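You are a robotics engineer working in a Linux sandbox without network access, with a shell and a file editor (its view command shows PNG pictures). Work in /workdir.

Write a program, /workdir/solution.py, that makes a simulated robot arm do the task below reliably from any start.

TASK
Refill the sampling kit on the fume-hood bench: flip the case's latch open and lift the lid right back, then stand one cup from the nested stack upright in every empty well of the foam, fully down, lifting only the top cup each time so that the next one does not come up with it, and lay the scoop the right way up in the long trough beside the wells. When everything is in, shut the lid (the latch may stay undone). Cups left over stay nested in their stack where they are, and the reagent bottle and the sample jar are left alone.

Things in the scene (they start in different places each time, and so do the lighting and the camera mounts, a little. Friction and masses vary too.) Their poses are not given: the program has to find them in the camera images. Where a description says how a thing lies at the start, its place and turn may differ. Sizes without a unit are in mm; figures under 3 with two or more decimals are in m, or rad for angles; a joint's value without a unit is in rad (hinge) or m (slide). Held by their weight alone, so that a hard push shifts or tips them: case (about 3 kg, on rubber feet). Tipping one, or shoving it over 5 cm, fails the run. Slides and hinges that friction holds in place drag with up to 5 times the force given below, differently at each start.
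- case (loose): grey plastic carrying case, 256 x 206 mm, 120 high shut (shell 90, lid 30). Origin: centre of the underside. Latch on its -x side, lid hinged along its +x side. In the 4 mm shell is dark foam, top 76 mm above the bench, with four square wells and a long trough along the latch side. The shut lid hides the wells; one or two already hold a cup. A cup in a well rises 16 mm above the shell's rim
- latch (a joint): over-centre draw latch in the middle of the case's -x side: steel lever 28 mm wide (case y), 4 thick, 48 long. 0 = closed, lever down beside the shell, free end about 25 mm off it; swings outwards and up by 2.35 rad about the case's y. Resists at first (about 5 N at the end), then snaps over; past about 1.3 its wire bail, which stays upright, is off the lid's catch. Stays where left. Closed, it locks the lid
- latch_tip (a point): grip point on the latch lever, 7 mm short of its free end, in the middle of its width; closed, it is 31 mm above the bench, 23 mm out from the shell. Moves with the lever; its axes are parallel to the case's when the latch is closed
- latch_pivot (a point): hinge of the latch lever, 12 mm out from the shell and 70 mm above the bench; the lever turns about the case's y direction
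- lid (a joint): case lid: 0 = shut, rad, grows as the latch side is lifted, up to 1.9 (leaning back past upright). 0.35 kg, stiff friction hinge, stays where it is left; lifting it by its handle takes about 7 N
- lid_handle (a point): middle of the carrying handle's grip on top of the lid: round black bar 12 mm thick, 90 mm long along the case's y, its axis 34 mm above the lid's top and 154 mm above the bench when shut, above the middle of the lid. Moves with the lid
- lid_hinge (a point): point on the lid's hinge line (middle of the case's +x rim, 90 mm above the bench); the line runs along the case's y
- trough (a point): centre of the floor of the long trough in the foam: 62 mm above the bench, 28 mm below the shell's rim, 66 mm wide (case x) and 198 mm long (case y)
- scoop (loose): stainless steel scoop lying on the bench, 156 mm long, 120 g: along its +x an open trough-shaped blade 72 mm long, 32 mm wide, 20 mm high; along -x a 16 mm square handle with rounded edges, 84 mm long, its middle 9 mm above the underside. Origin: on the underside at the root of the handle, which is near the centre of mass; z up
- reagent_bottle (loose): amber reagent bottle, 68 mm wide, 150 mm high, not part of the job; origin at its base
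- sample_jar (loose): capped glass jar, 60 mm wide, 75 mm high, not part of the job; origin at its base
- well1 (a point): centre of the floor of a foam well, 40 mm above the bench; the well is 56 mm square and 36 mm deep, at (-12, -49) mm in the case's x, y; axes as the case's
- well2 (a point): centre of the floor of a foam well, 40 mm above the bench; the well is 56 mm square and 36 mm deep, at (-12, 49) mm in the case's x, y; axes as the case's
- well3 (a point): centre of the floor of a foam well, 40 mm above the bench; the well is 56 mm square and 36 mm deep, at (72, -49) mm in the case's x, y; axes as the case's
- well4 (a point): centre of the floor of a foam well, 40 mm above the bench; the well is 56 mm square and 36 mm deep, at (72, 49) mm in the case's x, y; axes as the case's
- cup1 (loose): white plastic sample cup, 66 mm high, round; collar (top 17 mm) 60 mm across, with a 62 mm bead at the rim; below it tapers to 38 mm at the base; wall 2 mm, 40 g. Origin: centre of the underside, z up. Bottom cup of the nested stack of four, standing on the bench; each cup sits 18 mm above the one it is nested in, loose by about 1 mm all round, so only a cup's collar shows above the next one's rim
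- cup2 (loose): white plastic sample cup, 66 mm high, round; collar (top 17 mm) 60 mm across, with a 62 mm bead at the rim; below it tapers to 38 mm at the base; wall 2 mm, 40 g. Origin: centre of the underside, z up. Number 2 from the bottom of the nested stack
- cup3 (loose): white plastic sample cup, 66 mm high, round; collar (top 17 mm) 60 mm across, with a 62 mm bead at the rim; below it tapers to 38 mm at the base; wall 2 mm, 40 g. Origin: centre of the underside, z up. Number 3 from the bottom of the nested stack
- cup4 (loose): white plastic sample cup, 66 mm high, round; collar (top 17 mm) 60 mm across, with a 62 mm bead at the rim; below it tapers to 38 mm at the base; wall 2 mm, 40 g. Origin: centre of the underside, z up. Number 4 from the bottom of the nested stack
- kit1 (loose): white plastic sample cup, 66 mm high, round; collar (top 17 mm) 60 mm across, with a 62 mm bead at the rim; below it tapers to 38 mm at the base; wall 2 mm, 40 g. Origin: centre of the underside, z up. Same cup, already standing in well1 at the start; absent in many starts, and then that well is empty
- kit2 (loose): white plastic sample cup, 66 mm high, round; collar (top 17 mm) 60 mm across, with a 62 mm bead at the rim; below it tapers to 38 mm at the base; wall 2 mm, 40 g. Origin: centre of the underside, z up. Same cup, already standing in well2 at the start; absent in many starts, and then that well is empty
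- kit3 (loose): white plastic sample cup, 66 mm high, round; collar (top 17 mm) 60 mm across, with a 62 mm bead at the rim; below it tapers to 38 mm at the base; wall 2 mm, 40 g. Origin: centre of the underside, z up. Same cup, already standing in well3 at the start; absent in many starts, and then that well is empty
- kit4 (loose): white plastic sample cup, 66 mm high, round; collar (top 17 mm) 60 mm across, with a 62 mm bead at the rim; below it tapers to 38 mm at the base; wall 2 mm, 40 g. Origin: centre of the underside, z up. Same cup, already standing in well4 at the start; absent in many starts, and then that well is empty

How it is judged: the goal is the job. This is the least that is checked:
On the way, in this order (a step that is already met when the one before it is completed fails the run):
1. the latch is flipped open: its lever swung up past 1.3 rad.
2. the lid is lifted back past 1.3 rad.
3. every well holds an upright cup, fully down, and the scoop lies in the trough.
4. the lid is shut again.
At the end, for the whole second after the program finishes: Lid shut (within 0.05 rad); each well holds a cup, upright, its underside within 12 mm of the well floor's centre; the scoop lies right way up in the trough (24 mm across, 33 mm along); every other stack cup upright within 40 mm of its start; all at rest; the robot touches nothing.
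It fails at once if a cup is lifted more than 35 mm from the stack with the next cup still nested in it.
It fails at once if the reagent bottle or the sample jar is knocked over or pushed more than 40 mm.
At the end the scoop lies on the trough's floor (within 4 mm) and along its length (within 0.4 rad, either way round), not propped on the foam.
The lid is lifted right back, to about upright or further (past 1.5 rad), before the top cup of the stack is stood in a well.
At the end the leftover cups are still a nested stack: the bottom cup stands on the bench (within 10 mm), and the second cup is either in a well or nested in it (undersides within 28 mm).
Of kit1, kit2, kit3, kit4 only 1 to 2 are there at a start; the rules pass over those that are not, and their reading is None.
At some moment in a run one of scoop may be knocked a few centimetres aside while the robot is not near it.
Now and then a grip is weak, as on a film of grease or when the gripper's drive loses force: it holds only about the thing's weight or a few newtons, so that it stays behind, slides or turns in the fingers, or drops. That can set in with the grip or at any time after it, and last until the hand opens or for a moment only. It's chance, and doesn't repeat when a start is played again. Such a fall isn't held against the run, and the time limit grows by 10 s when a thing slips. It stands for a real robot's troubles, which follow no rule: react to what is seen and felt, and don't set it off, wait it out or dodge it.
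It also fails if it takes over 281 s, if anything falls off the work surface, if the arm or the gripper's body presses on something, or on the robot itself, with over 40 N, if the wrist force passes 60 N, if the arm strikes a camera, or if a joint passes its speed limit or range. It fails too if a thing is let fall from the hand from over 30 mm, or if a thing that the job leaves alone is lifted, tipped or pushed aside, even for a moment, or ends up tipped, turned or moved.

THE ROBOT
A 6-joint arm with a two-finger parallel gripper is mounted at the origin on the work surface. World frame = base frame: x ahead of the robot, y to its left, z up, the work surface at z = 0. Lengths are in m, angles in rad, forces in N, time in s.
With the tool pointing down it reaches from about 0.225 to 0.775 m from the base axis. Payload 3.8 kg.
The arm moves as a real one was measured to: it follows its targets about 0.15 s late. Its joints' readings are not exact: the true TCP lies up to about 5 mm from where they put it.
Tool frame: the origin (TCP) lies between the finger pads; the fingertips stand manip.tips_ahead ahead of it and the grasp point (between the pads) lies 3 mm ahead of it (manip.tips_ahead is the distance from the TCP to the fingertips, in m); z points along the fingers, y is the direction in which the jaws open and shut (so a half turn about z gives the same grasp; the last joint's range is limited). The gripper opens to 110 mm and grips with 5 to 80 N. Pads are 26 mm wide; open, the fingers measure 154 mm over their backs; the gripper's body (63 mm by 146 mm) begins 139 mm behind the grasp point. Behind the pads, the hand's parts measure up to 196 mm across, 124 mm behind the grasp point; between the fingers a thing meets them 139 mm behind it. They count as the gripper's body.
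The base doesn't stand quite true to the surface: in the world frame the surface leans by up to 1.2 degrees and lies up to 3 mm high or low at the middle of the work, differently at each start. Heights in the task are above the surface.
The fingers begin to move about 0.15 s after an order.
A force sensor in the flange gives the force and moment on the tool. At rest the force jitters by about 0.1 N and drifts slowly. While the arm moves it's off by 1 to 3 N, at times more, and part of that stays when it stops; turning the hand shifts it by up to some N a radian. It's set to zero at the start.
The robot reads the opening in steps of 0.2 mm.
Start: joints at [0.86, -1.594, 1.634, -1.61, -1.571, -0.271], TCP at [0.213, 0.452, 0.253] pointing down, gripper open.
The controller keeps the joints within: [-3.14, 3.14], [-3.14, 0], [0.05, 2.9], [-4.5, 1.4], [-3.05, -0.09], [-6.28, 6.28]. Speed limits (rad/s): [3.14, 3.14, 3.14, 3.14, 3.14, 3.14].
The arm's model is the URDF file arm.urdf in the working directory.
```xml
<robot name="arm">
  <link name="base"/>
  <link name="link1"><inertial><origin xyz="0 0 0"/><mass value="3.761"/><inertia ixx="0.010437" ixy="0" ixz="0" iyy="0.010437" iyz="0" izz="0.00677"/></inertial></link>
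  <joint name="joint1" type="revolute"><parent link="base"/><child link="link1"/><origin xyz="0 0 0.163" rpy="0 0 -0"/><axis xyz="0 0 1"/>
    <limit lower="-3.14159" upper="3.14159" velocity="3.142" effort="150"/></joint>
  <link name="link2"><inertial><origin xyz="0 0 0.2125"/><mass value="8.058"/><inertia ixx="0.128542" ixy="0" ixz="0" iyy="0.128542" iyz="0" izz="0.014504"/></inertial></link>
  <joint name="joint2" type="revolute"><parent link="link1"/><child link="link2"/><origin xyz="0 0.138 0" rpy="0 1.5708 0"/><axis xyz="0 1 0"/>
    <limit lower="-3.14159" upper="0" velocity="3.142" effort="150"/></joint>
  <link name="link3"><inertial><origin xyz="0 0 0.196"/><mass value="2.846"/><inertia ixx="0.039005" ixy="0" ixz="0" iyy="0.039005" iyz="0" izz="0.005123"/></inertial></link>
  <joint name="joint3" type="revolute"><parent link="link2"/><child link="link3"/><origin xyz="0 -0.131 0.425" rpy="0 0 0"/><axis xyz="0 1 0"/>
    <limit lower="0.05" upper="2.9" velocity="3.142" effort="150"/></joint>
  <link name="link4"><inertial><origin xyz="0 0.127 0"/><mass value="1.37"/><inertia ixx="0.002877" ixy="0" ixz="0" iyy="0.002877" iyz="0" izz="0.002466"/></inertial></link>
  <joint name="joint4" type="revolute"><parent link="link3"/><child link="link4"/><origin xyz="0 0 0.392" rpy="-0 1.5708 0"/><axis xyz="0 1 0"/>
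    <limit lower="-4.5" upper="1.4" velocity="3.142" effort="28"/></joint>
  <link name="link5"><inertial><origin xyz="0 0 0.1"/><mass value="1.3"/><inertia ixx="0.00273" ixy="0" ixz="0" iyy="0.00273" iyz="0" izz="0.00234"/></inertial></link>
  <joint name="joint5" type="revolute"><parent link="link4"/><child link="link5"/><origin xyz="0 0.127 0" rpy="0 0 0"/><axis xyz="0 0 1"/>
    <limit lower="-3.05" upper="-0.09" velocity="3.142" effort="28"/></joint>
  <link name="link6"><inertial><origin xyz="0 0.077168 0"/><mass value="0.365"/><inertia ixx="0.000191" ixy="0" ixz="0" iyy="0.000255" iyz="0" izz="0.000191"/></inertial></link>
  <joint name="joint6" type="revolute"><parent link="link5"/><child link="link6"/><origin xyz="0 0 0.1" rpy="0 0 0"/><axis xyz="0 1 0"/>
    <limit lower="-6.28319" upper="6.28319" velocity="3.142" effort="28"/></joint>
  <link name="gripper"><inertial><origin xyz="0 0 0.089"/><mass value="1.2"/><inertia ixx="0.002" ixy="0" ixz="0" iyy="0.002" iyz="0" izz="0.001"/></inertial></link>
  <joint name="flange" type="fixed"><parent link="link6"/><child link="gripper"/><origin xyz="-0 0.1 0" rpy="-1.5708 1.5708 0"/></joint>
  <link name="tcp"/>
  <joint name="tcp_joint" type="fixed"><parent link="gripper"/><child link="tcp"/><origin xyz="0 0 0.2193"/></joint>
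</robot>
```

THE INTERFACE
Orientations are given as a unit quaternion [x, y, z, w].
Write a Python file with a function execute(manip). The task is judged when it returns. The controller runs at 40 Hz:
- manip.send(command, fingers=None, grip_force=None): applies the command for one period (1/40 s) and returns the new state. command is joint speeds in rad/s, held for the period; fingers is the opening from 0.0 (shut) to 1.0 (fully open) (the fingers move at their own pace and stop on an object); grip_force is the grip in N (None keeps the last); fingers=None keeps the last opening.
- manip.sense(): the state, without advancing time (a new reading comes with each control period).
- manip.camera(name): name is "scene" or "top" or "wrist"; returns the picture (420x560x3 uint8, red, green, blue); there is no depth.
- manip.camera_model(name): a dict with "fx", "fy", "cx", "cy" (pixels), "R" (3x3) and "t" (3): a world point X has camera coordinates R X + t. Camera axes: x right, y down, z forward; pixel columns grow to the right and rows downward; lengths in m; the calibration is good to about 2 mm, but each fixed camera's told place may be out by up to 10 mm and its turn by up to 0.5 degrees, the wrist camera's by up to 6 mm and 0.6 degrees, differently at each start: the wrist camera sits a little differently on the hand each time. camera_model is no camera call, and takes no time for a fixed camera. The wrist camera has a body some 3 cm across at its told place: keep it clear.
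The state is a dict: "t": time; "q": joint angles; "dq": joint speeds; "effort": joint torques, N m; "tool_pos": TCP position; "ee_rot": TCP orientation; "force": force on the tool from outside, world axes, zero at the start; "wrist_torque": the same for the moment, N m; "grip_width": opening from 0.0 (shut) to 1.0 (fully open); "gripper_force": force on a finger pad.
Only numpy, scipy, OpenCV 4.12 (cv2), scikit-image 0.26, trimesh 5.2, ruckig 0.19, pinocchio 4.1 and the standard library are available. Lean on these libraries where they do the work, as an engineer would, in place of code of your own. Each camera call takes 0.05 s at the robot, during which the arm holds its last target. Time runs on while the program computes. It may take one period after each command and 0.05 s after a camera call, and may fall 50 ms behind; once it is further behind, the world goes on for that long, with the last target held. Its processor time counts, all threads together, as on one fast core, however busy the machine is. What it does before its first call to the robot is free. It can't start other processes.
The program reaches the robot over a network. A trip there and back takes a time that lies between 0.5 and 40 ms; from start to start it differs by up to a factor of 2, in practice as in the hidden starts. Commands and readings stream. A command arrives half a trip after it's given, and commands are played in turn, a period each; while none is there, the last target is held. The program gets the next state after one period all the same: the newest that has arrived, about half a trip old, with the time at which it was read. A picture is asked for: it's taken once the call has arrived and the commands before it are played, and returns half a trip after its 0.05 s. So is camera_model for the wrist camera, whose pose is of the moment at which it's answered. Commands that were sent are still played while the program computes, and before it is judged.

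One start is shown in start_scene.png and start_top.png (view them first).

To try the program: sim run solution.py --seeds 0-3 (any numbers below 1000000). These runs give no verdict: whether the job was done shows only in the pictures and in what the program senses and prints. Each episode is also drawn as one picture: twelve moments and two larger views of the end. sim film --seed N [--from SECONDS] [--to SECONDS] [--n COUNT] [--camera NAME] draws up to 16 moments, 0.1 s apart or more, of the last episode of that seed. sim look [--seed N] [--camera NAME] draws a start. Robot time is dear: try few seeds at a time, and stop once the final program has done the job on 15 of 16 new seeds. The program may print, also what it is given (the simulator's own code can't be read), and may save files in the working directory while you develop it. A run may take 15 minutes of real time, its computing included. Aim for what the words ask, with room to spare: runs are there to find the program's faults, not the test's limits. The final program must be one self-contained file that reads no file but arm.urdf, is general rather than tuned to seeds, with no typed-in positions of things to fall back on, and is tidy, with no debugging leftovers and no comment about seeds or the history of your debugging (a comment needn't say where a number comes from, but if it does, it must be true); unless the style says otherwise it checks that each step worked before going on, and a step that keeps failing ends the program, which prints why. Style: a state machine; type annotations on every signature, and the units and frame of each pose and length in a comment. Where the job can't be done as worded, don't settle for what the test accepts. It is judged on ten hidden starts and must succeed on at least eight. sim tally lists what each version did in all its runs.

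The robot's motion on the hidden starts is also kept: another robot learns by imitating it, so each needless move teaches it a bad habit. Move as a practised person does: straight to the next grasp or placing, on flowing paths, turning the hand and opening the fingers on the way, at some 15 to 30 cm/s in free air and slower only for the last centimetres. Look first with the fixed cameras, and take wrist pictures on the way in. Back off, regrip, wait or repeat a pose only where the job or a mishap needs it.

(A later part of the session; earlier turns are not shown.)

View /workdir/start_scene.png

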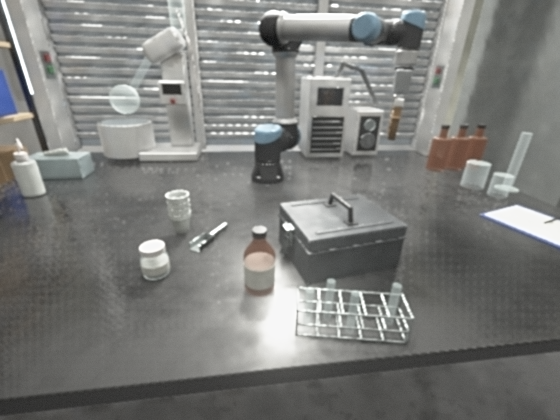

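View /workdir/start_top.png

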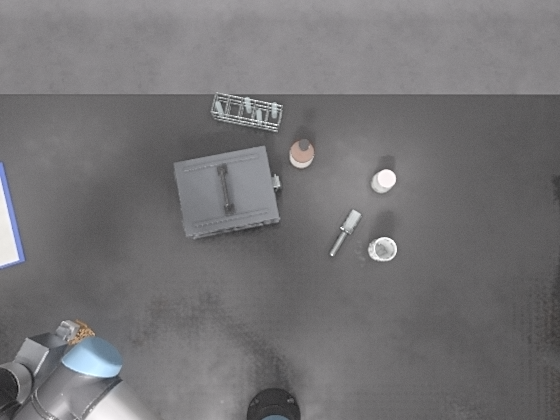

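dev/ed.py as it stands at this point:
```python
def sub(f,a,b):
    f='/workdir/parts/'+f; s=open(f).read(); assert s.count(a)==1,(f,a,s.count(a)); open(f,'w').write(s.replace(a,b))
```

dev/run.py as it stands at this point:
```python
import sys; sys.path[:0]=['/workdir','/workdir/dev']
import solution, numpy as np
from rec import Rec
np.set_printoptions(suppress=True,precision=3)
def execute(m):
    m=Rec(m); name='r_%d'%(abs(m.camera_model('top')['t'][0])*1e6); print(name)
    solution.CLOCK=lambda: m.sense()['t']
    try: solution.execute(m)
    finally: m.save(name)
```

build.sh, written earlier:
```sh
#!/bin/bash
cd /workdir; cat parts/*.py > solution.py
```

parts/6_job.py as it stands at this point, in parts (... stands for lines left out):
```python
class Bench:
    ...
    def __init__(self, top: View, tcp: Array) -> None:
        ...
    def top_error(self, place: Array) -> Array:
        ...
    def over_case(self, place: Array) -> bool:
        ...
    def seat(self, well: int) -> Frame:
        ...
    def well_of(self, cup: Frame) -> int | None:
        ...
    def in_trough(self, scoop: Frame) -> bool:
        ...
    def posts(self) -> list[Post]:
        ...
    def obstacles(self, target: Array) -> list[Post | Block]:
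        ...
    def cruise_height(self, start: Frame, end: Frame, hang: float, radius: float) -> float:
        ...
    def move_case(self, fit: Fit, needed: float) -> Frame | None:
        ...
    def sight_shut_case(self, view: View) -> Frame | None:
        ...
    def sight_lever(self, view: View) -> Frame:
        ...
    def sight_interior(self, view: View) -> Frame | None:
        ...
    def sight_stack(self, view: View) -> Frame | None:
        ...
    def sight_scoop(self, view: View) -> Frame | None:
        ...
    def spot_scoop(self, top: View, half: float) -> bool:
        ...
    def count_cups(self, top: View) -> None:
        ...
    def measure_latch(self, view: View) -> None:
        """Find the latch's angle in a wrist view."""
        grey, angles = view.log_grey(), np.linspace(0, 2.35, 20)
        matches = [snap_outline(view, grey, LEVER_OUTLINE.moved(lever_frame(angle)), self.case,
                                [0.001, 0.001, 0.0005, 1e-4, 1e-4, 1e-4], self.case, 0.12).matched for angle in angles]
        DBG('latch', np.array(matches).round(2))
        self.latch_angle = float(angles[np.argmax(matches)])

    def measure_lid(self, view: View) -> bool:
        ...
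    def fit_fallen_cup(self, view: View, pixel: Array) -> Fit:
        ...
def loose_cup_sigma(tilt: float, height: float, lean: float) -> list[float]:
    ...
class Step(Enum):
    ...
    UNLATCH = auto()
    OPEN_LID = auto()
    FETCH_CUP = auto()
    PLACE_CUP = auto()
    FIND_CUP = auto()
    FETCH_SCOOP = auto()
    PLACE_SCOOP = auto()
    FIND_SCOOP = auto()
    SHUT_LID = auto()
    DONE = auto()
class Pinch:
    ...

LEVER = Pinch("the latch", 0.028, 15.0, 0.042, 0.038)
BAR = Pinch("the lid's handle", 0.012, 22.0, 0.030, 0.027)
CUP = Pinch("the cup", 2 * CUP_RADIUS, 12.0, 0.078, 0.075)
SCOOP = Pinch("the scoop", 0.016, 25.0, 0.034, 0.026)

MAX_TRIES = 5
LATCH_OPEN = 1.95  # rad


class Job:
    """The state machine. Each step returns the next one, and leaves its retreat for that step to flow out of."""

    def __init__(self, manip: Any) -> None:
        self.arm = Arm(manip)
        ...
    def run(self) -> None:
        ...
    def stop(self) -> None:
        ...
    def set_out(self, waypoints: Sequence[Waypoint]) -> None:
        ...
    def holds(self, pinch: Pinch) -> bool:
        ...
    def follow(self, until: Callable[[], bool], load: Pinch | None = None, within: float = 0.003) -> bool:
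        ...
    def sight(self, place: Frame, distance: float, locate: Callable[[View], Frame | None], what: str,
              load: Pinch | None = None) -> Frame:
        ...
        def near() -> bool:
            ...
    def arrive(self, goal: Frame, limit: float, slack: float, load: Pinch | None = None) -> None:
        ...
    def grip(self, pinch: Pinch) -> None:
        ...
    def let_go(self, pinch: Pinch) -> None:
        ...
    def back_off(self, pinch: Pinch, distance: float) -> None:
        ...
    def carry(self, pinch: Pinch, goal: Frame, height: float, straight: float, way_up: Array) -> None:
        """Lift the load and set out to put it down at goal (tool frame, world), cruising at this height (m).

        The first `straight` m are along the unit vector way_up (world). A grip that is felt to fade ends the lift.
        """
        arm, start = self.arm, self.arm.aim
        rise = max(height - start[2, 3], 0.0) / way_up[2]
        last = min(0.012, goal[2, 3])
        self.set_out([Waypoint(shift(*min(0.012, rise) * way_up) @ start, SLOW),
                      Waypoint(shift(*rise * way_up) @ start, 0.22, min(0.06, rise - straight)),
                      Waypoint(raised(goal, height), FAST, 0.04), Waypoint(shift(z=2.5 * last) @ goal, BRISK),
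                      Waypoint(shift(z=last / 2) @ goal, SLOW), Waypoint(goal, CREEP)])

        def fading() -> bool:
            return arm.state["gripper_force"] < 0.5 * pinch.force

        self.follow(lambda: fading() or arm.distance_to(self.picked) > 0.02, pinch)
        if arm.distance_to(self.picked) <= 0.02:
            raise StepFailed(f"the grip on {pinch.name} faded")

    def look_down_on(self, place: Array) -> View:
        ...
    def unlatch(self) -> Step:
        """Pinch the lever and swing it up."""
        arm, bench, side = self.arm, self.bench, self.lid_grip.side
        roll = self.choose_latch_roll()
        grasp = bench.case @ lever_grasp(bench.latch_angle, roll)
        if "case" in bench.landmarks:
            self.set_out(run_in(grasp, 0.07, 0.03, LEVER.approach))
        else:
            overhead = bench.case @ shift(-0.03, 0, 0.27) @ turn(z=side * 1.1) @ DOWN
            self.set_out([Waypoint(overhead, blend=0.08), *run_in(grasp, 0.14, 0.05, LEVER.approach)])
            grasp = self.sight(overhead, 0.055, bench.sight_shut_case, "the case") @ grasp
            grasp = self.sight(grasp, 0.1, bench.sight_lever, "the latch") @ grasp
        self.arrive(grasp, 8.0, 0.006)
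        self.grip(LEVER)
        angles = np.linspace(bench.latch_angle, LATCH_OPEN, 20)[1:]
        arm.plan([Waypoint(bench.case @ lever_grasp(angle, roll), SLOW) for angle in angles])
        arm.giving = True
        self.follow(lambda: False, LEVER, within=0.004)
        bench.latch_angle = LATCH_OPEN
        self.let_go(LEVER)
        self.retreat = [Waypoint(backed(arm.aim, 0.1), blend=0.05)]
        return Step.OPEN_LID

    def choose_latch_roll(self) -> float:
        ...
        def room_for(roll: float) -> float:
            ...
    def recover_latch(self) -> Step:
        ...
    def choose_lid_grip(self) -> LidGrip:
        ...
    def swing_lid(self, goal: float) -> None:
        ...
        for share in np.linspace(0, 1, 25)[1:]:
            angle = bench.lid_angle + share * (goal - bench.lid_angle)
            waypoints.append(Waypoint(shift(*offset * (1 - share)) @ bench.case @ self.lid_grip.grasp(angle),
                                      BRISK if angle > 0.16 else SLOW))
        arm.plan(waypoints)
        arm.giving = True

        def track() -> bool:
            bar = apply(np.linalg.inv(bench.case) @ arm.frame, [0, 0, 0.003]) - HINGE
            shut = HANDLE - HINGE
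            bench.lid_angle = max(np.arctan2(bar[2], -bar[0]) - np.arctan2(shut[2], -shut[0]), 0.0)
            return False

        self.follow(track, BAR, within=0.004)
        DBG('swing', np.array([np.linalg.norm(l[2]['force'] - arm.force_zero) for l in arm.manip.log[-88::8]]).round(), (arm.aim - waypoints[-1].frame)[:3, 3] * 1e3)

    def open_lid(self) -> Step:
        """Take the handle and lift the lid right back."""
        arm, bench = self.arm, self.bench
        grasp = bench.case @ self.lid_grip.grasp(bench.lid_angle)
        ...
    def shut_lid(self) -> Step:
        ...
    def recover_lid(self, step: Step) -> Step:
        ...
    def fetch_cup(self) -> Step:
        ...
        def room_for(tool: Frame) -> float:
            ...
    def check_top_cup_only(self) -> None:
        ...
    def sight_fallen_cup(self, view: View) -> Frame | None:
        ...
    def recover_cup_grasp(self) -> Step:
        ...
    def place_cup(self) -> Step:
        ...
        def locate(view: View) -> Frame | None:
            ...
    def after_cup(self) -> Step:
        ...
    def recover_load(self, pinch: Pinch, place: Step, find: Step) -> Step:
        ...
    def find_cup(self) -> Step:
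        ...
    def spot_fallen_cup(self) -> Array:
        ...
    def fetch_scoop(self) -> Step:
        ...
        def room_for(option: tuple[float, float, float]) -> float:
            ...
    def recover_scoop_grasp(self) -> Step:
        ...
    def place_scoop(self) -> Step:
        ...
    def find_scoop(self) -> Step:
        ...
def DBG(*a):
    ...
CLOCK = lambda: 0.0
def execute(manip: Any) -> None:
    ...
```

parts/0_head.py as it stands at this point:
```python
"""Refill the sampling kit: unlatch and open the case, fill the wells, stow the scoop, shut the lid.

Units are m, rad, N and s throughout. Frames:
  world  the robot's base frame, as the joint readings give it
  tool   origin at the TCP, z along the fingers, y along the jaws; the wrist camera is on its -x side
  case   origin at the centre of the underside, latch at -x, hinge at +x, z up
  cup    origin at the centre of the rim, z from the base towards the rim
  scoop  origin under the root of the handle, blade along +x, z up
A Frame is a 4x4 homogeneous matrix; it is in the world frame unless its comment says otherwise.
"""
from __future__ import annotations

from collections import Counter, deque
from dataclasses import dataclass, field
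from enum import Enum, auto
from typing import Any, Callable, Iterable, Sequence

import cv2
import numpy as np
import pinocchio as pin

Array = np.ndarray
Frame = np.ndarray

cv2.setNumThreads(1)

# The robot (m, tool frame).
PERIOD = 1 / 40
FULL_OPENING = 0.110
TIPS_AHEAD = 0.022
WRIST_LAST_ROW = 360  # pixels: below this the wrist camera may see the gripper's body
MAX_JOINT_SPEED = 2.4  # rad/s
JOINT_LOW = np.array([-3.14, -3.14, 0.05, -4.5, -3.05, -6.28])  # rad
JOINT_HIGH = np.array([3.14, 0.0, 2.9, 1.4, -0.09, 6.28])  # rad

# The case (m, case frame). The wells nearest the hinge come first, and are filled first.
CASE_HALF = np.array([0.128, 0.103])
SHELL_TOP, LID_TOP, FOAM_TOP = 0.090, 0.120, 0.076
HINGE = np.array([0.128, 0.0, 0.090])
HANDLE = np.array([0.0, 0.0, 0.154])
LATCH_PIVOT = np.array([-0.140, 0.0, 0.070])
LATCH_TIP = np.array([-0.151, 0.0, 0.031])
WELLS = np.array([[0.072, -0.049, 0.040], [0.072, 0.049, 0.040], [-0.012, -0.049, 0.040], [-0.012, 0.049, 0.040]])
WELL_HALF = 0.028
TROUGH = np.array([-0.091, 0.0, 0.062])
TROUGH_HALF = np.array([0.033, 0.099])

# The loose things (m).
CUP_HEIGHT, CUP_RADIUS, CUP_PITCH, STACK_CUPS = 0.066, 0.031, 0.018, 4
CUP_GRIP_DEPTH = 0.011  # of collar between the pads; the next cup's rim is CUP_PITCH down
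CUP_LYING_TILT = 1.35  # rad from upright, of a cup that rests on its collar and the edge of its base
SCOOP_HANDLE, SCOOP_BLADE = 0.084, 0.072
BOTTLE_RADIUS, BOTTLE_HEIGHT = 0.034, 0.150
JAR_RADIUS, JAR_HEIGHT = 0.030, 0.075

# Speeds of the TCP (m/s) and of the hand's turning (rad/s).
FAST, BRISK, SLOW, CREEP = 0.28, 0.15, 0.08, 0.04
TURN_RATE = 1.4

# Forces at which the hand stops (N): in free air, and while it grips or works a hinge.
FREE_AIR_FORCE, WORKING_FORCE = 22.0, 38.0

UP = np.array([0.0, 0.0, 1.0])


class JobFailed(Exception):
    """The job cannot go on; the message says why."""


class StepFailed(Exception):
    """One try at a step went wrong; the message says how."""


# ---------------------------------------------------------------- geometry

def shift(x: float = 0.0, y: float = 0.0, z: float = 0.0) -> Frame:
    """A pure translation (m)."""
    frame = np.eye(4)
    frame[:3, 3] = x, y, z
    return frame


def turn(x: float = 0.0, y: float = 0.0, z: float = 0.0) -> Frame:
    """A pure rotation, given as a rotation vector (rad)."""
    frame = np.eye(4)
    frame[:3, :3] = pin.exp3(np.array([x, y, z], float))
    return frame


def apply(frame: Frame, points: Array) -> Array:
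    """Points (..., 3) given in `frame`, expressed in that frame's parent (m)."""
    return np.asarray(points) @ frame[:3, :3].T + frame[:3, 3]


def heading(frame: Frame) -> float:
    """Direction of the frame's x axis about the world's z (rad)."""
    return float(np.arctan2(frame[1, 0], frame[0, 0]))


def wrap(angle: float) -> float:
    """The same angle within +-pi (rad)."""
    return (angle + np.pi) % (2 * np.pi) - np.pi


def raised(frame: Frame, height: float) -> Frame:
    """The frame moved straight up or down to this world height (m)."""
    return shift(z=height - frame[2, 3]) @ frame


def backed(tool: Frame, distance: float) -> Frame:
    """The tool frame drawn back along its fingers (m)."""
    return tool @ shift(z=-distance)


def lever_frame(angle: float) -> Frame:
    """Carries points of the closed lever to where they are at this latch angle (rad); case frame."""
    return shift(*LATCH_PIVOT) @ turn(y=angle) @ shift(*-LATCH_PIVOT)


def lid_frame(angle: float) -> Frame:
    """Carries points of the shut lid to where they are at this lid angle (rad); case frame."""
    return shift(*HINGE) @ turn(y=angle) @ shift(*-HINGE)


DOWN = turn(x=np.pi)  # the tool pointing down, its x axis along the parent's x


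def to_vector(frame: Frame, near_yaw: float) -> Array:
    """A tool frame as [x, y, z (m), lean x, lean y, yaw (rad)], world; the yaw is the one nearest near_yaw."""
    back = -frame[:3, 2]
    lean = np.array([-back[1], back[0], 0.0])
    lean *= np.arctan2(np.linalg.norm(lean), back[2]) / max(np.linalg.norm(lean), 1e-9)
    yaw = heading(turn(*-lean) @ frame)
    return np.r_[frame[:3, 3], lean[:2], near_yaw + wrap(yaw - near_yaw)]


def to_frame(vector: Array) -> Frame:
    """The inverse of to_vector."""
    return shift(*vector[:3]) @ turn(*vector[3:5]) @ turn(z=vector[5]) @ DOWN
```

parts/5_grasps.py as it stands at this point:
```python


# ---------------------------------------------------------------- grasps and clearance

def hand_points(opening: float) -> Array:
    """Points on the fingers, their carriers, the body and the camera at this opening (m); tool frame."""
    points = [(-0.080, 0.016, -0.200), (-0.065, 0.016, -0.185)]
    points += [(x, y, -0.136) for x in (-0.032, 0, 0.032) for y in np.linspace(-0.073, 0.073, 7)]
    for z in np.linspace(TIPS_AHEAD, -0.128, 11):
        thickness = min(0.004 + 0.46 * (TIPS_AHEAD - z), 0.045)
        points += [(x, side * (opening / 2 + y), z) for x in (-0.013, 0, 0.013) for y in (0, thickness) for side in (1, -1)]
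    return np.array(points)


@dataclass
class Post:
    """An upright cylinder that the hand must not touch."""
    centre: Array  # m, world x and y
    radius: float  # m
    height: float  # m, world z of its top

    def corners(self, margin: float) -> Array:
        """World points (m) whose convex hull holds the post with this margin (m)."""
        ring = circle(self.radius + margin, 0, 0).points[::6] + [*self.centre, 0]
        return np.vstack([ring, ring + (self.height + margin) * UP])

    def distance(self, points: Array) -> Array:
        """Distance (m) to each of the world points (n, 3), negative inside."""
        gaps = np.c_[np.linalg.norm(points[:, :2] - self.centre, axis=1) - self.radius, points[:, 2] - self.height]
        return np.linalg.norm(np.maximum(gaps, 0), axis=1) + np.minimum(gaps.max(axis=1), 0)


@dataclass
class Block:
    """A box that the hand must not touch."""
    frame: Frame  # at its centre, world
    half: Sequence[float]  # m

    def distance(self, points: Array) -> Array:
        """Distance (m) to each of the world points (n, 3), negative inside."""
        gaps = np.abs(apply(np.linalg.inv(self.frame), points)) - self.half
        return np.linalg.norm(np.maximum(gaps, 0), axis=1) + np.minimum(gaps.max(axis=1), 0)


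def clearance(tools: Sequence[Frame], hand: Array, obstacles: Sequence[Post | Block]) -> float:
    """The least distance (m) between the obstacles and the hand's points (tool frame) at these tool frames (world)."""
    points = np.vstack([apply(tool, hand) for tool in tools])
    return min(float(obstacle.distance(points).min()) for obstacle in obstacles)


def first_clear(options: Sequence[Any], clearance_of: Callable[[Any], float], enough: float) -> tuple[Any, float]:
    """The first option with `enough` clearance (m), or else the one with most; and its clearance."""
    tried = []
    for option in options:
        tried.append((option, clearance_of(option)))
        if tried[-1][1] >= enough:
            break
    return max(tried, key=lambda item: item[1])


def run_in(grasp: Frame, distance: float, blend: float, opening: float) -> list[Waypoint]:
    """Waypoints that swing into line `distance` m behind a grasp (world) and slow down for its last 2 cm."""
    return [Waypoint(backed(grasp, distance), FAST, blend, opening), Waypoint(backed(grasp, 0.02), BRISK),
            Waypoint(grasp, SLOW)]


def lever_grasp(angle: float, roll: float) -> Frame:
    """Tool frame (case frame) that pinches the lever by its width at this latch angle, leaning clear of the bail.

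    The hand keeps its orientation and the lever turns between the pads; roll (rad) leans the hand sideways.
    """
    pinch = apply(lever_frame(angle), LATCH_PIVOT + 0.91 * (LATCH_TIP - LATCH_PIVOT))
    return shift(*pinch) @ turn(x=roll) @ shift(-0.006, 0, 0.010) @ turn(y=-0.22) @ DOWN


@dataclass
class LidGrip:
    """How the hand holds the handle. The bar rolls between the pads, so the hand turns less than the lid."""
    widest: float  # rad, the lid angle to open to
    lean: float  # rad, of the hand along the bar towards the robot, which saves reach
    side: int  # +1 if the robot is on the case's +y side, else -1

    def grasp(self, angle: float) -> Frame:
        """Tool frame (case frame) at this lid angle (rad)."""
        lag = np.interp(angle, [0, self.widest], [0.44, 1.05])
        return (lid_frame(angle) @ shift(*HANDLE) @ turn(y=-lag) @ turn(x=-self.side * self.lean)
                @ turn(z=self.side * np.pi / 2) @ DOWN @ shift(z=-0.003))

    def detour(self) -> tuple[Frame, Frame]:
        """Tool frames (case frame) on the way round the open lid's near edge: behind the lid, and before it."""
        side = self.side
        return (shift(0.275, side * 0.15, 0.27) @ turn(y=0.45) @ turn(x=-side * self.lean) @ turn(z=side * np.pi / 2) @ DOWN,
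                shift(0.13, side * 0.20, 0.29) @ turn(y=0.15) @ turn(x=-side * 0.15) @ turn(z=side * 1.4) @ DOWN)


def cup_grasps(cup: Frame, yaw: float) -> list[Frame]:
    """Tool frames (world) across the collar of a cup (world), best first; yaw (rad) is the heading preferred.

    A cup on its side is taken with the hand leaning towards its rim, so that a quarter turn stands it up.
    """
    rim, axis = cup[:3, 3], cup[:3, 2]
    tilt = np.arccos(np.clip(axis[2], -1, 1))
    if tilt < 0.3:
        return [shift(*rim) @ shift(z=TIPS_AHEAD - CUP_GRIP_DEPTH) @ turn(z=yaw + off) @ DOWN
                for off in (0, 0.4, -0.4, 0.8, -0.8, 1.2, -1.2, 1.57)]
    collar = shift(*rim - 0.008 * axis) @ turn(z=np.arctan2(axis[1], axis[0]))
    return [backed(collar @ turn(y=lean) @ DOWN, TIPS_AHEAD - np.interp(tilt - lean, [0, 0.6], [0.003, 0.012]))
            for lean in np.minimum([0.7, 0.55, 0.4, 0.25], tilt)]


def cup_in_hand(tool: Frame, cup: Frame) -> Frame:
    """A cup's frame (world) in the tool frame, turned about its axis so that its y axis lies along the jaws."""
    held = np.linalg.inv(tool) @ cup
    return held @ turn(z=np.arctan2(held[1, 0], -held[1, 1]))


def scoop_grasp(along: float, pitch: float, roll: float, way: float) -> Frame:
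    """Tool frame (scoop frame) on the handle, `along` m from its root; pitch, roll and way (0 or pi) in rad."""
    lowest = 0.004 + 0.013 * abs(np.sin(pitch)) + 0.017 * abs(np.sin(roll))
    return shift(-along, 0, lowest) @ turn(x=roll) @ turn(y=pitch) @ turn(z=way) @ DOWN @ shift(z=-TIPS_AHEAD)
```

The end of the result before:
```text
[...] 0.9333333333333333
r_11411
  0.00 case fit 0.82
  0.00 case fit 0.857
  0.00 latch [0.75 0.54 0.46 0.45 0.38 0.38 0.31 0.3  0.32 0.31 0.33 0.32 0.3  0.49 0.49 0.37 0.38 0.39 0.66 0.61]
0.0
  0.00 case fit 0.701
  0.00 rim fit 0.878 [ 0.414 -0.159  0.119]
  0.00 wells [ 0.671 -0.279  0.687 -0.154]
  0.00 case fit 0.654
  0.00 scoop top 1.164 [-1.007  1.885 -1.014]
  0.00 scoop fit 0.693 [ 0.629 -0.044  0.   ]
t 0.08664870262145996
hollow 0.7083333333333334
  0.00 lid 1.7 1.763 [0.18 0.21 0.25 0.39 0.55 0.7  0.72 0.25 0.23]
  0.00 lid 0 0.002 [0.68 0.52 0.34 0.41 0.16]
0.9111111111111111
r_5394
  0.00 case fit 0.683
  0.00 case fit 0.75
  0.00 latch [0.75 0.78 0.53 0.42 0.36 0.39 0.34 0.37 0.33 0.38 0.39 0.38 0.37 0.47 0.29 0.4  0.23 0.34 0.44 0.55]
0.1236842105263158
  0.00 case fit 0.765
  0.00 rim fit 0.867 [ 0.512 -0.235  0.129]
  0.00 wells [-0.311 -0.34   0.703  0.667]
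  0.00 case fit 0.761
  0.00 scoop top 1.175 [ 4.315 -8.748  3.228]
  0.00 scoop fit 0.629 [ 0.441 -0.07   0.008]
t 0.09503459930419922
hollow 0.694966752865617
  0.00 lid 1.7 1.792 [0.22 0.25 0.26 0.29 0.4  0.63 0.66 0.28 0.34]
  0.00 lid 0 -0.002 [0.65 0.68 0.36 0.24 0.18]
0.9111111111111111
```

```bash
cd /workdir/dev; python3 - <<'E'
from ed import sub
sub('6_job.py','''        """Find the latch's angle in a wrist view."""
        grey, angles = view.log_grey(), np.linspace(0, 2.35, 20)''','''        """Find the angle of a lever that slipped from the fingers at latch_angle, in a wrist view."""
        lowest = 0.0 if self.latch_angle < 1.3 else self.latch_angle - 0.7
        grey, angles = view.log_grey(), np.arange(lowest, min(self.latch_angle + 0.5, LATCH_OPEN + 0.1), 0.1)''')
sub('6_job.py','''        self.follow(lambda: False, LEVER, within=0.004)
        bench.latch_angle = LATCH_OPEN
''','''
        def track() -> bool:
            pinched = apply(np.linalg.inv(bench.case) @ arm.frame, np.zeros(3)) - LEVER_TO_TCP
            bench.latch_angle = swing_angle(pinched, LATCH_PIVOT, LATCH_TIP)
            return False

        self.follow(track, LEVER, within=0.004)
''')
sub('6_job.py','''            bar = apply(np.linalg.inv(bench.case) @ arm.frame, [0, 0, 0.003]) - HINGE
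            shut = HANDLE - HINGE
            bench.lid_angle = max(np.arctan2(bar[2], -bar[0]) - np.arctan2(shut[2], -shut[0]), 0.0)
''','''            bench.lid_angle = swing_angle(apply(np.linalg.inv(bench.case) @ arm.frame, [0, 0, 0.003]), HINGE, HANDLE)
''')
sub('0_head.py','''DOWN = turn(''','''def swing_angle(point: Array, pivot: Array, rest: Array) -> float:
    """How far (rad, 0 or more) a point has swung about the case's y from its rest place; all in m, case frame."""
    now, then = point - pivot, rest - pivot
    return max(float(np.arctan2(np.cross(then, now)[1], then[::2] @ now[::2])), 0.0)


DOWN = turn(''')
sub('0_head.py','''WELLS = ''','''LATCH_OPEN = 1.95  # rad, as far as the lever is swung
LEVER_TO_TCP = np.array([-0.006, 0.0, 0.010])  # from the middle of the pinch on the lever
WELLS = ''')
sub('6_job.py','LATCH_OPEN = 1.95  # rad\n','')
sub('5_grasps.py','shift(-0.006, 0, 0.010)','shift(*LEVER_TO_TCP)')
sub('6_job.py','''        last = min(0.012, goal[2, 3])
''','')
sub('6_job.py','shift(z=2.5 * last)','shift(z=0.03)')
sub('6_job.py','shift(z=last / 2)','shift(z=0.006)')
E
cd ..; ./build.sh; time sim run dev/run.py --seeds 0,1,2,5 
```

```text
seed 0: ran (52.29 s, 0.31 s of it while the program computed)
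  peaks (forces smoothed over 0.04 s; joint_speed as a share of its limit): {'wrist_N': 13.75, 'joint_speed': 0.34}
  printed:
    r_16262
      0.31 LidGrip(widest=1.64, lean=0.55, side=1)
      0.31 latch roll 0 0.21
      1.98 case fit 0.777
      1.98 the case [-8.079 -4.766  9.476]
      3.16 case fit 0.643
      3.16 the latch [-0.681 -3.042 -0.286]
      4.23 grip the latch 25.635 [-8.768  0.173  3.981]
      5.46 let go [-4.831 -9.914 -0.981]
      5.71 next OPEN_LID
      7.22 case fit 0.789
      7.22 the lid [-0.397  1.367  0.446]
      8.29 grip the lid's handle 9.282 [-3.247 -5.729  0.932]
     10.37 swing [ 1.  6. 14. 14. 13. 13. 11. 11.  9.  7.  9.] [ 0.903 -0.855  1.626]
     10.37 let go [ 5.392 -1.946  6.17 ]
     10.64 next FETCH_CUP
     10.64 room 0.194
     14.89 rim fit 0.933 [ 0.465 -0.37   0.126]
     14.89 the cup [ 4.805 -1.908 -3.779]
     15.84 wells [ 0.802 -0.482 -0.204 -0.111]
     15.84 scoop top 1.164 [ 3.74  -3.187 -2.   ]
     16.14 grip the cup 57.459 [-0.609  0.651  0.602]
     16.20 depth 9.6 0.831
     16.20 next PLACE_CUP
     19.30 case fit 0.722
     19.30 the well [3.543 2.427 1.75 ]
     20.40 let go [ 0.238 -0.673 -0.458]
     20.73 cup in well 0.8 [-1.11  -0.117  1.098]
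     20.73 next FETCH_CUP
     20.73 room 0.185
     23.70 rim fit 0.933 [ 0.465 -0.37   0.109]
     23.70 the cup [ 0.735 -0.296  0.829]
     24.63 scoop top 1.139 [1.445 1.997 0.012]
     24.93 grip the cup 57.68 [-0.011  0.596  0.771]
     24.98 depth 9.757 0.78
     24.98 next PLACE_CUP
     28.01 case fit 0.604
     28.01 the well [-0.315 -1.768 -1.166]
     28.96 let go [ 0.245 -0.662 -0.454]
     29.29 cup in well 0.814 [0.242 0.303 2.373]
     29.29 next FETCH_CUP
     29.29 room 0.179
     32.02 rim fit 0.978 [ 0.466 -0.371  0.09 ]
     32.02 the cup [ 0.63  -0.306 -0.68 ]
     32.97 scoop top 1.188 [-3.725 -0.285 -0.006]
     33.27 grip the cup 57.459 [0.243 0.614 0.241]
     33.32 depth 9.699 0.828
     33.32 next PLACE_CUP
     36.40 case fit 0.634
     36.40 the well [-0.197  1.236  1.143]
     37.35 let go [ 0.321 -0.527 -0.131]
     37.67 cup in well 0.81 [-0.327  0.694  1.309]
     37.67 next FETCH_SCOOP
     37.73 scoop top 1.175 [1.436 2.    0.013]
     37.73 scoop grasp 0.017 0 0 3.142 0.106
     39.61 scoop fit 0.7 [ 0.545 -0.076  0.009]
     39.61 the scoop [ 4.095 -2.084  0.614]
     40.88 grip the scoop 13.702 [-0.096 -0.11   0.959]
     40.88 next PLACE_SCOOP
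     43.88 let go [ 0.009 -0.029 -0.954]
     44.18 scoop in trough 0.547 [-0.368  0.036  0.115]
     44.18 next SHUT_LID
     47.66 grip the lid's handle 9.282 [-1.557 -1.506  1.122]
     49.71 swing [ 1.  3. 12. 11. 11. 12.  9.  9. 12.  7.  7.] [-3.362 -0.063  2.854]
     49.71 let go [-1.724 -0.419  5.735]
     50.94 lid 0.018 0.02 [0.76 0.76 0.52 0.4  0.35 0.16]
     50.94 next DONE
    The kit is refilled and its lid is shut.
seed 1: ran (54.38 s, 0.39 s of it while the program computed)
  peaks (forces smoothed over 0.04 s; joint_speed as a share of its limit): {'wrist_N': 15.8, 'joint_speed': 0.56}
  printed:
    r_9612
      0.27 LidGrip(widest=1.8, lean=0.25, side=1)
      0.27 latch roll 0 0.228
      1.55 case fit 0.695
      1.55 the case [ 10.176 -14.863   4.99 ]
      2.77 case fit 0.725
      2.77 the latch [-1.252  0.291  0.187]
      3.85 grip the latch 25.635 [-3.476 -0.196  2.808]
      5.08 let go [-0.111 -9.859 -0.435]
      5.33 next OPEN_LID
      6.83 case fit 0.64
      6.83 the lid [-1.32  -0.03  -1.048]
      7.92 grip the lid's handle 9.061 [ 0.403 -1.654 -0.142]
     10.15 swing [ 2. 14. 12. 15. 15. 13. 14. 14. 15. 14. 12.] [2.841 0.613 6.154]
     10.15 let go [5.157 0.13  7.819]
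     10.45 next FETCH_CUP
     10.45 room 0.06
     14.48 rim fit 0.933 [ 0.593 -0.286  0.126]
     14.48 the cup [ 3.968 -6.196  0.878]
     15.43 wells [-0.219 -0.186  0.709 -0.117]
     15.43 scoop top 1.061 [ 0.516 -4.18   0.484]
     15.73 grip the cup 57.901 [-0.88   0.761  0.302]
     15.78 depth 9.406 0.684
     15.78 next PLACE_CUP
     18.52 case fit 0.508
     18.52 the well [3.389 0.735 1.67 ]
     19.59 let go [ 0.196 -0.941 -0.304]
     19.92 cup in well 0.711 [ 2.58  -0.019  1.759]
     19.92 next FETCH_CUP
     19.92 room 0.051
     22.52 rim fit 0.9 [ 0.594 -0.287  0.109]
     22.52 the cup [ 0.202 -0.479  1.571]
     23.45 scoop top 1.09 [-0.278 -0.262  0.   ]
     23.75 grip the cup 56.354 [-0.697  0.69  -0.036]
     23.80 depth 8.653 0.696
     23.80 next PLACE_CUP
     26.63 case fit 0.67
     26.63 the well [-1.725  5.734  0.571]
     27.73 let go [ 0.396 -0.105 -0.427]
     28.08 cup in well 0.667 [0.342 1.522 2.961]
     28.08 next FETCH_CUP
     28.08 room 0.045
     30.81 rim fit 0.9 [ 0.593 -0.285  0.09 ]
     30.81 the cup [-0.712  1.641 -0.992]
     31.74 scoop top 1.11 [3.646 0.528 0.001]
     32.04 grip the cup 56.575 [-0.677  0.392  1.045]
     32.09 depth 8.835 0.603
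     32.09 next PLACE_CUP
     34.85 case fit 0.537
     34.85 the well [-0.698 -0.672 -0.55 ]
     35.80 let go [ 0.144  0.701 -0.033]
     36.15 cup in well 0.8 [-2.288  0.874  2.764]
     36.15 next FETCH_SCOOP
     36.20 scoop top 1.131 [-0.273 -0.269  0.   ]
     36.20 scoop grasp 0.017 0 0 0.0 0.088
     38.13 scoop fit 0.48 [ 0.568 -0.05   0.006]
     38.13 the scoop [-3.726  0.46   0.105]
     39.43 grip the scoop 12.597 [-0.562 -0.283  0.925]
     39.43 next PLACE_SCOOP
     42.08 let go [ 0.141  0.009 -1.205]
     42.41 scoop in trough 0.667 [ 1.425  0.039 -0.089]
     42.41 next SHUT_LID
     45.96 grip the lid's handle 7.735 [-1.602 -2.138  2.347]
     48.16 swing [ 4. 11. 14. 12. 10. 13. 12. 13. 12.  8.  8.] [-2.527 -3.029  7.391]
     48.16 let go [-0.414 -6.359  1.746]
     49.42 lid 0.038 0.047 [0.7  0.67 0.46 0.46 0.06 0.04]
    SHUT_LID: the lid is still open by 0.05 rad
     50.16 lid 0.047 0.047 [0.69 0.45 0.43 0.37 0.07 0.05]
     50.16 next SHUT_LID
     51.36 grip the lid's handle 7.735 [ 2.265 -8.543 -3.167]
     51.76 swing [ 2.  2.  1.  1.  1.  1.  1.  1.  1.  9. 10.] [-0.068 -1.327  0.133]
     51.76 let go [-2.522 -2.767  5.353]
     53.02 lid 0.0 0.01 [0.54 0.47 0.33 0.07 0.1 ]
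     53.02 next DONE
    The kit is refilled and its lid is shut.
seed 2: ran (40.52 s, 0.28 s of it while the program computed)
  peaks (forces smoothed over 0.04 s; joint_speed as a share of its limit): {'wrist_N': 15.11, 'joint_speed': 0.53}
  printed:
    r_30179
      0.25 LidGrip(widest=1.8, lean=0.25, side=1)
      0.25 latch roll 0 0.088
      2.48 case fit 0.657
      2.48 the case [-8.334 -5.465  3.209]
      3.60 case fit 0.732
      3.60 the latch [-0.914 -0.99  -0.014]
      4.65 grip the latch 25.414 [-4.748  0.225  3.025]
      5.88 let go [ -4.018 -10.677  -0.996]
      6.12 next OPEN_LID
      7.63 case fit 0.558
      7.63 the lid [-1.306  1.185  1.486]
      8.71 grip the lid's handle 9.061 [ 0.074 -4.873 -1.386]
     10.93 swing [ 4. 13. 14. 14. 13. 13. 14. 14. 14. 14. 12.] [ 3.927 -0.801  4.935]
     10.93 let go [ 5.497 -1.805  8.043]
     11.23 next FETCH_CUP
     11.23 room 0.165
     14.51 rim fit 0.856 [ 0.457 -0.307  0.122]
     14.51 the cup [ 4.383 -8.103 -1.354]
     15.46 wells [ 0.641 -0.106 -0.194  0.642]
     15.46 scoop top 1.177 [ 2.171 -3.945 -0.746]
     15.76 grip the cup 58.122 [-0.06   0.458  0.738]
     15.81 depth 9.046 0.717
     15.81 next PLACE_CUP
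     17.92 case fit 0.655
     17.92 the well [ 4.4    6.926 -0.296]
     19.04 let go [-0.058 -0.221 -0.666]
     19.37 cup in well 0.682 [-0.122  0.035  2.22 ]
     19.37 next FETCH_CUP
     19.37 room 0.156
     21.37 rim fit 0.844 [ 0.457 -0.308  0.105]
     21.37 the cup [ 0.551 -0.222  1.157]
     22.27 scoop top 1.181 [-2.197 -0.386 -0.004]
     22.57 grip the cup 57.68 [ 0.886  0.565 -0.691]
     22.62 depth 8.957 0.793
     22.62 next PLACE_CUP
     24.73 case fit 0.514
     24.73 the well [-0.601 -3.809 -0.723]
     25.70 let go [-0.086 -0.023  0.221]
     26.02 cup in well 0.793 [0.11  0.177 2.982]
     26.02 next FETCH_SCOOP
     26.07 scoop top 0.77 [-1.398  3.291  0.006]
     26.07 scoop grasp 0.017 0 0 0.0 0.016
     28.01 scoop fit 0.802 [ 0.601 -0.192  0.003]
     28.01 the scoop [-0.616  5.277  0.077]
     29.28 grip the scoop 13.702 [-0.827 -0.525  0.59 ]
     29.28 next PLACE_SCOOP
     31.83 let go [ 0.111  0.321 -0.258]
     32.13 scoop in trough 0.677 [ 1.789  0.179 -0.005]
     32.13 next SHUT_LID
     35.68 grip the lid's handle 9.061 [-1.965  0.193  2.035]
     37.91 swing [ 3. 12. 15. 12. 12. 12. 11. 11. 11.  7.  5.] [-3.56  -0.251  5.306]
     37.91 let go [-2.467 -1.276  3.86 ]
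     39.16 lid 0.03 0.021 [0.75 0.75 0.43 0.41 0.16 0.16]
     39.16 next DONE
    The kit is refilled and its lid is shut.
seed 5: ran (48.27 s, 0.33 s of it while the program computed)
  peaks (forces smoothed over 0.04 s; joint_speed as a share of its limit): {'wrist_N': 14.2, 'joint_speed': 0.39}
  printed:
    r_9392
      0.28 LidGrip(widest=1.8, lean=0.35, side=1)
      0.28 latch roll 0 0.037
      2.46 case fit 0.759
      2.46 the case [ 2.433 -3.317  3.229]
      3.61 case fit 0.554
      3.61 the latch [-0.655  0.819  0.187]
      4.66 grip the latch 25.635 [-1.05   0.253  1.755]
      5.88 let go [-2.701 -9.631  0.035]
      6.13 next OPEN_LID
      7.63 case fit 0.725
      7.63 the lid [-1.591  0.461 -0.053]
      8.71 grip the lid's handle 9.061 [-0.684 -2.822 -0.275]
     10.96 swing [ 3. 12. 12. 11. 12. 13. 11.  9.  9. 11.  9.] [1.45  0.014 3.986]
     10.96 let go [4.354 2.643 2.809]
     11.26 next FETCH_CUP
     11.26 room 0.216
     14.49 rim fit 0.889 [ 0.385 -0.234  0.121]
     14.49 the cup [ 4.369 -5.112 -3.177]
     15.44 wells [-0.213  0.727 -0.09  -0.101]
     15.44 scoop top 1.008 [ 1.403 -2.141 -1.524]
     15.74 grip the cup 57.68 [-0.134  1.032  0.296]
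     15.80 depth 12.512 0.741
     15.80 next PLACE_CUP
     18.18 case fit 0.707
     18.18 the well [3.266 3.329 1.192]
     19.27 let go [ 0.109 -0.524 -0.133]
     19.61 cup in well 0.761 [-0.758  0.273  1.951]
     19.61 next FETCH_CUP
     19.61 room 0.217
     21.86 rim fit 0.867 [ 0.385 -0.234  0.104]
     21.86 the cup [ 0.699 -0.37   1.082]
     22.78 scoop top 0.985 [-2.153 -0.338 -0.007]
     23.08 grip the cup 58.343 [-0.571  0.28   0.011]
     23.14 depth 10.87 0.655
     23.14 next PLACE_CUP
     25.47 case fit 0.566
     25.47 the well [-0.735 -0.654 -0.104]
     26.42 let go [ 0.049  0.13  -0.55 ]
     26.75 cup in well 0.791 [0.17  0.558 2.536]
     26.75 next FETCH_CUP
     26.75 room 0.212
     28.85 rim fit 0.9 [ 0.386 -0.234  0.086]
     28.85 the cup [0.097 0.074 0.092]
     29.77 scoop top 1.149 [ 65.782 -18.403   0.067]
     30.07 grip the cup 57.459 [0.548 0.672 0.766]
     30.13 depth 9.558 0.586
     30.13 next PLACE_CUP
     32.36 case fit 0.663
     32.36 the well [-0.596  1.079  0.867]
     33.31 let go [ 0.563 -0.085 -0.311]
     33.64 cup in well 0.784 [-0.077  0.351  1.384]
     33.64 next FETCH_SCOOP
     33.69 scoop top 1.165 [3.967 0.047 0.006]
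     33.69 scoop grasp 0.017 0 0 0.0 0.032
     35.52 scoop fit 0.81 [ 0.701 -0.147  0.003]
     35.52 the scoop [-1.093  3.875  0.82 ]
     36.80 grip the scoop 13.702 [-0.121  0.386 -0.159]
     36.80 next PLACE_SCOOP
     39.60 let go [ 0.332 -0.013  0.415]
     39.90 scoop in trough 0.538 [ 1.744 -0.003 -0.021]
     39.90 next SHUT_LID
     43.45 grip the lid's handle 9.061 [-1.97  -1.925  1.689]
     45.67 swing [ 3. 11. 13. 11. 10. 10.  9. 11. 10.  6.  7.] [-2.555 -0.809  5.025]
     45.67 let go [-1.46  -3.071  5.498]
     46.92 lid 0.028 0.027 [0.67 0.68 0.57 0.46 0.16 0.18]
     46.92 next DONE
    The kit is refilled and its lid is shut.
seed 0 drawn, picture: /workdir/pics/film_38_0.png
seed 1 drawn, picture: /workdir/pics/film_38_1.png
seed 2 drawn, picture: /workdir/pics/film_38_2.png
seed 5 drawn, picture: /workdir/pics/film_38_5.png
4 run

real	3m19.342s
user	0m0.050s
sys	0m0.039s
```

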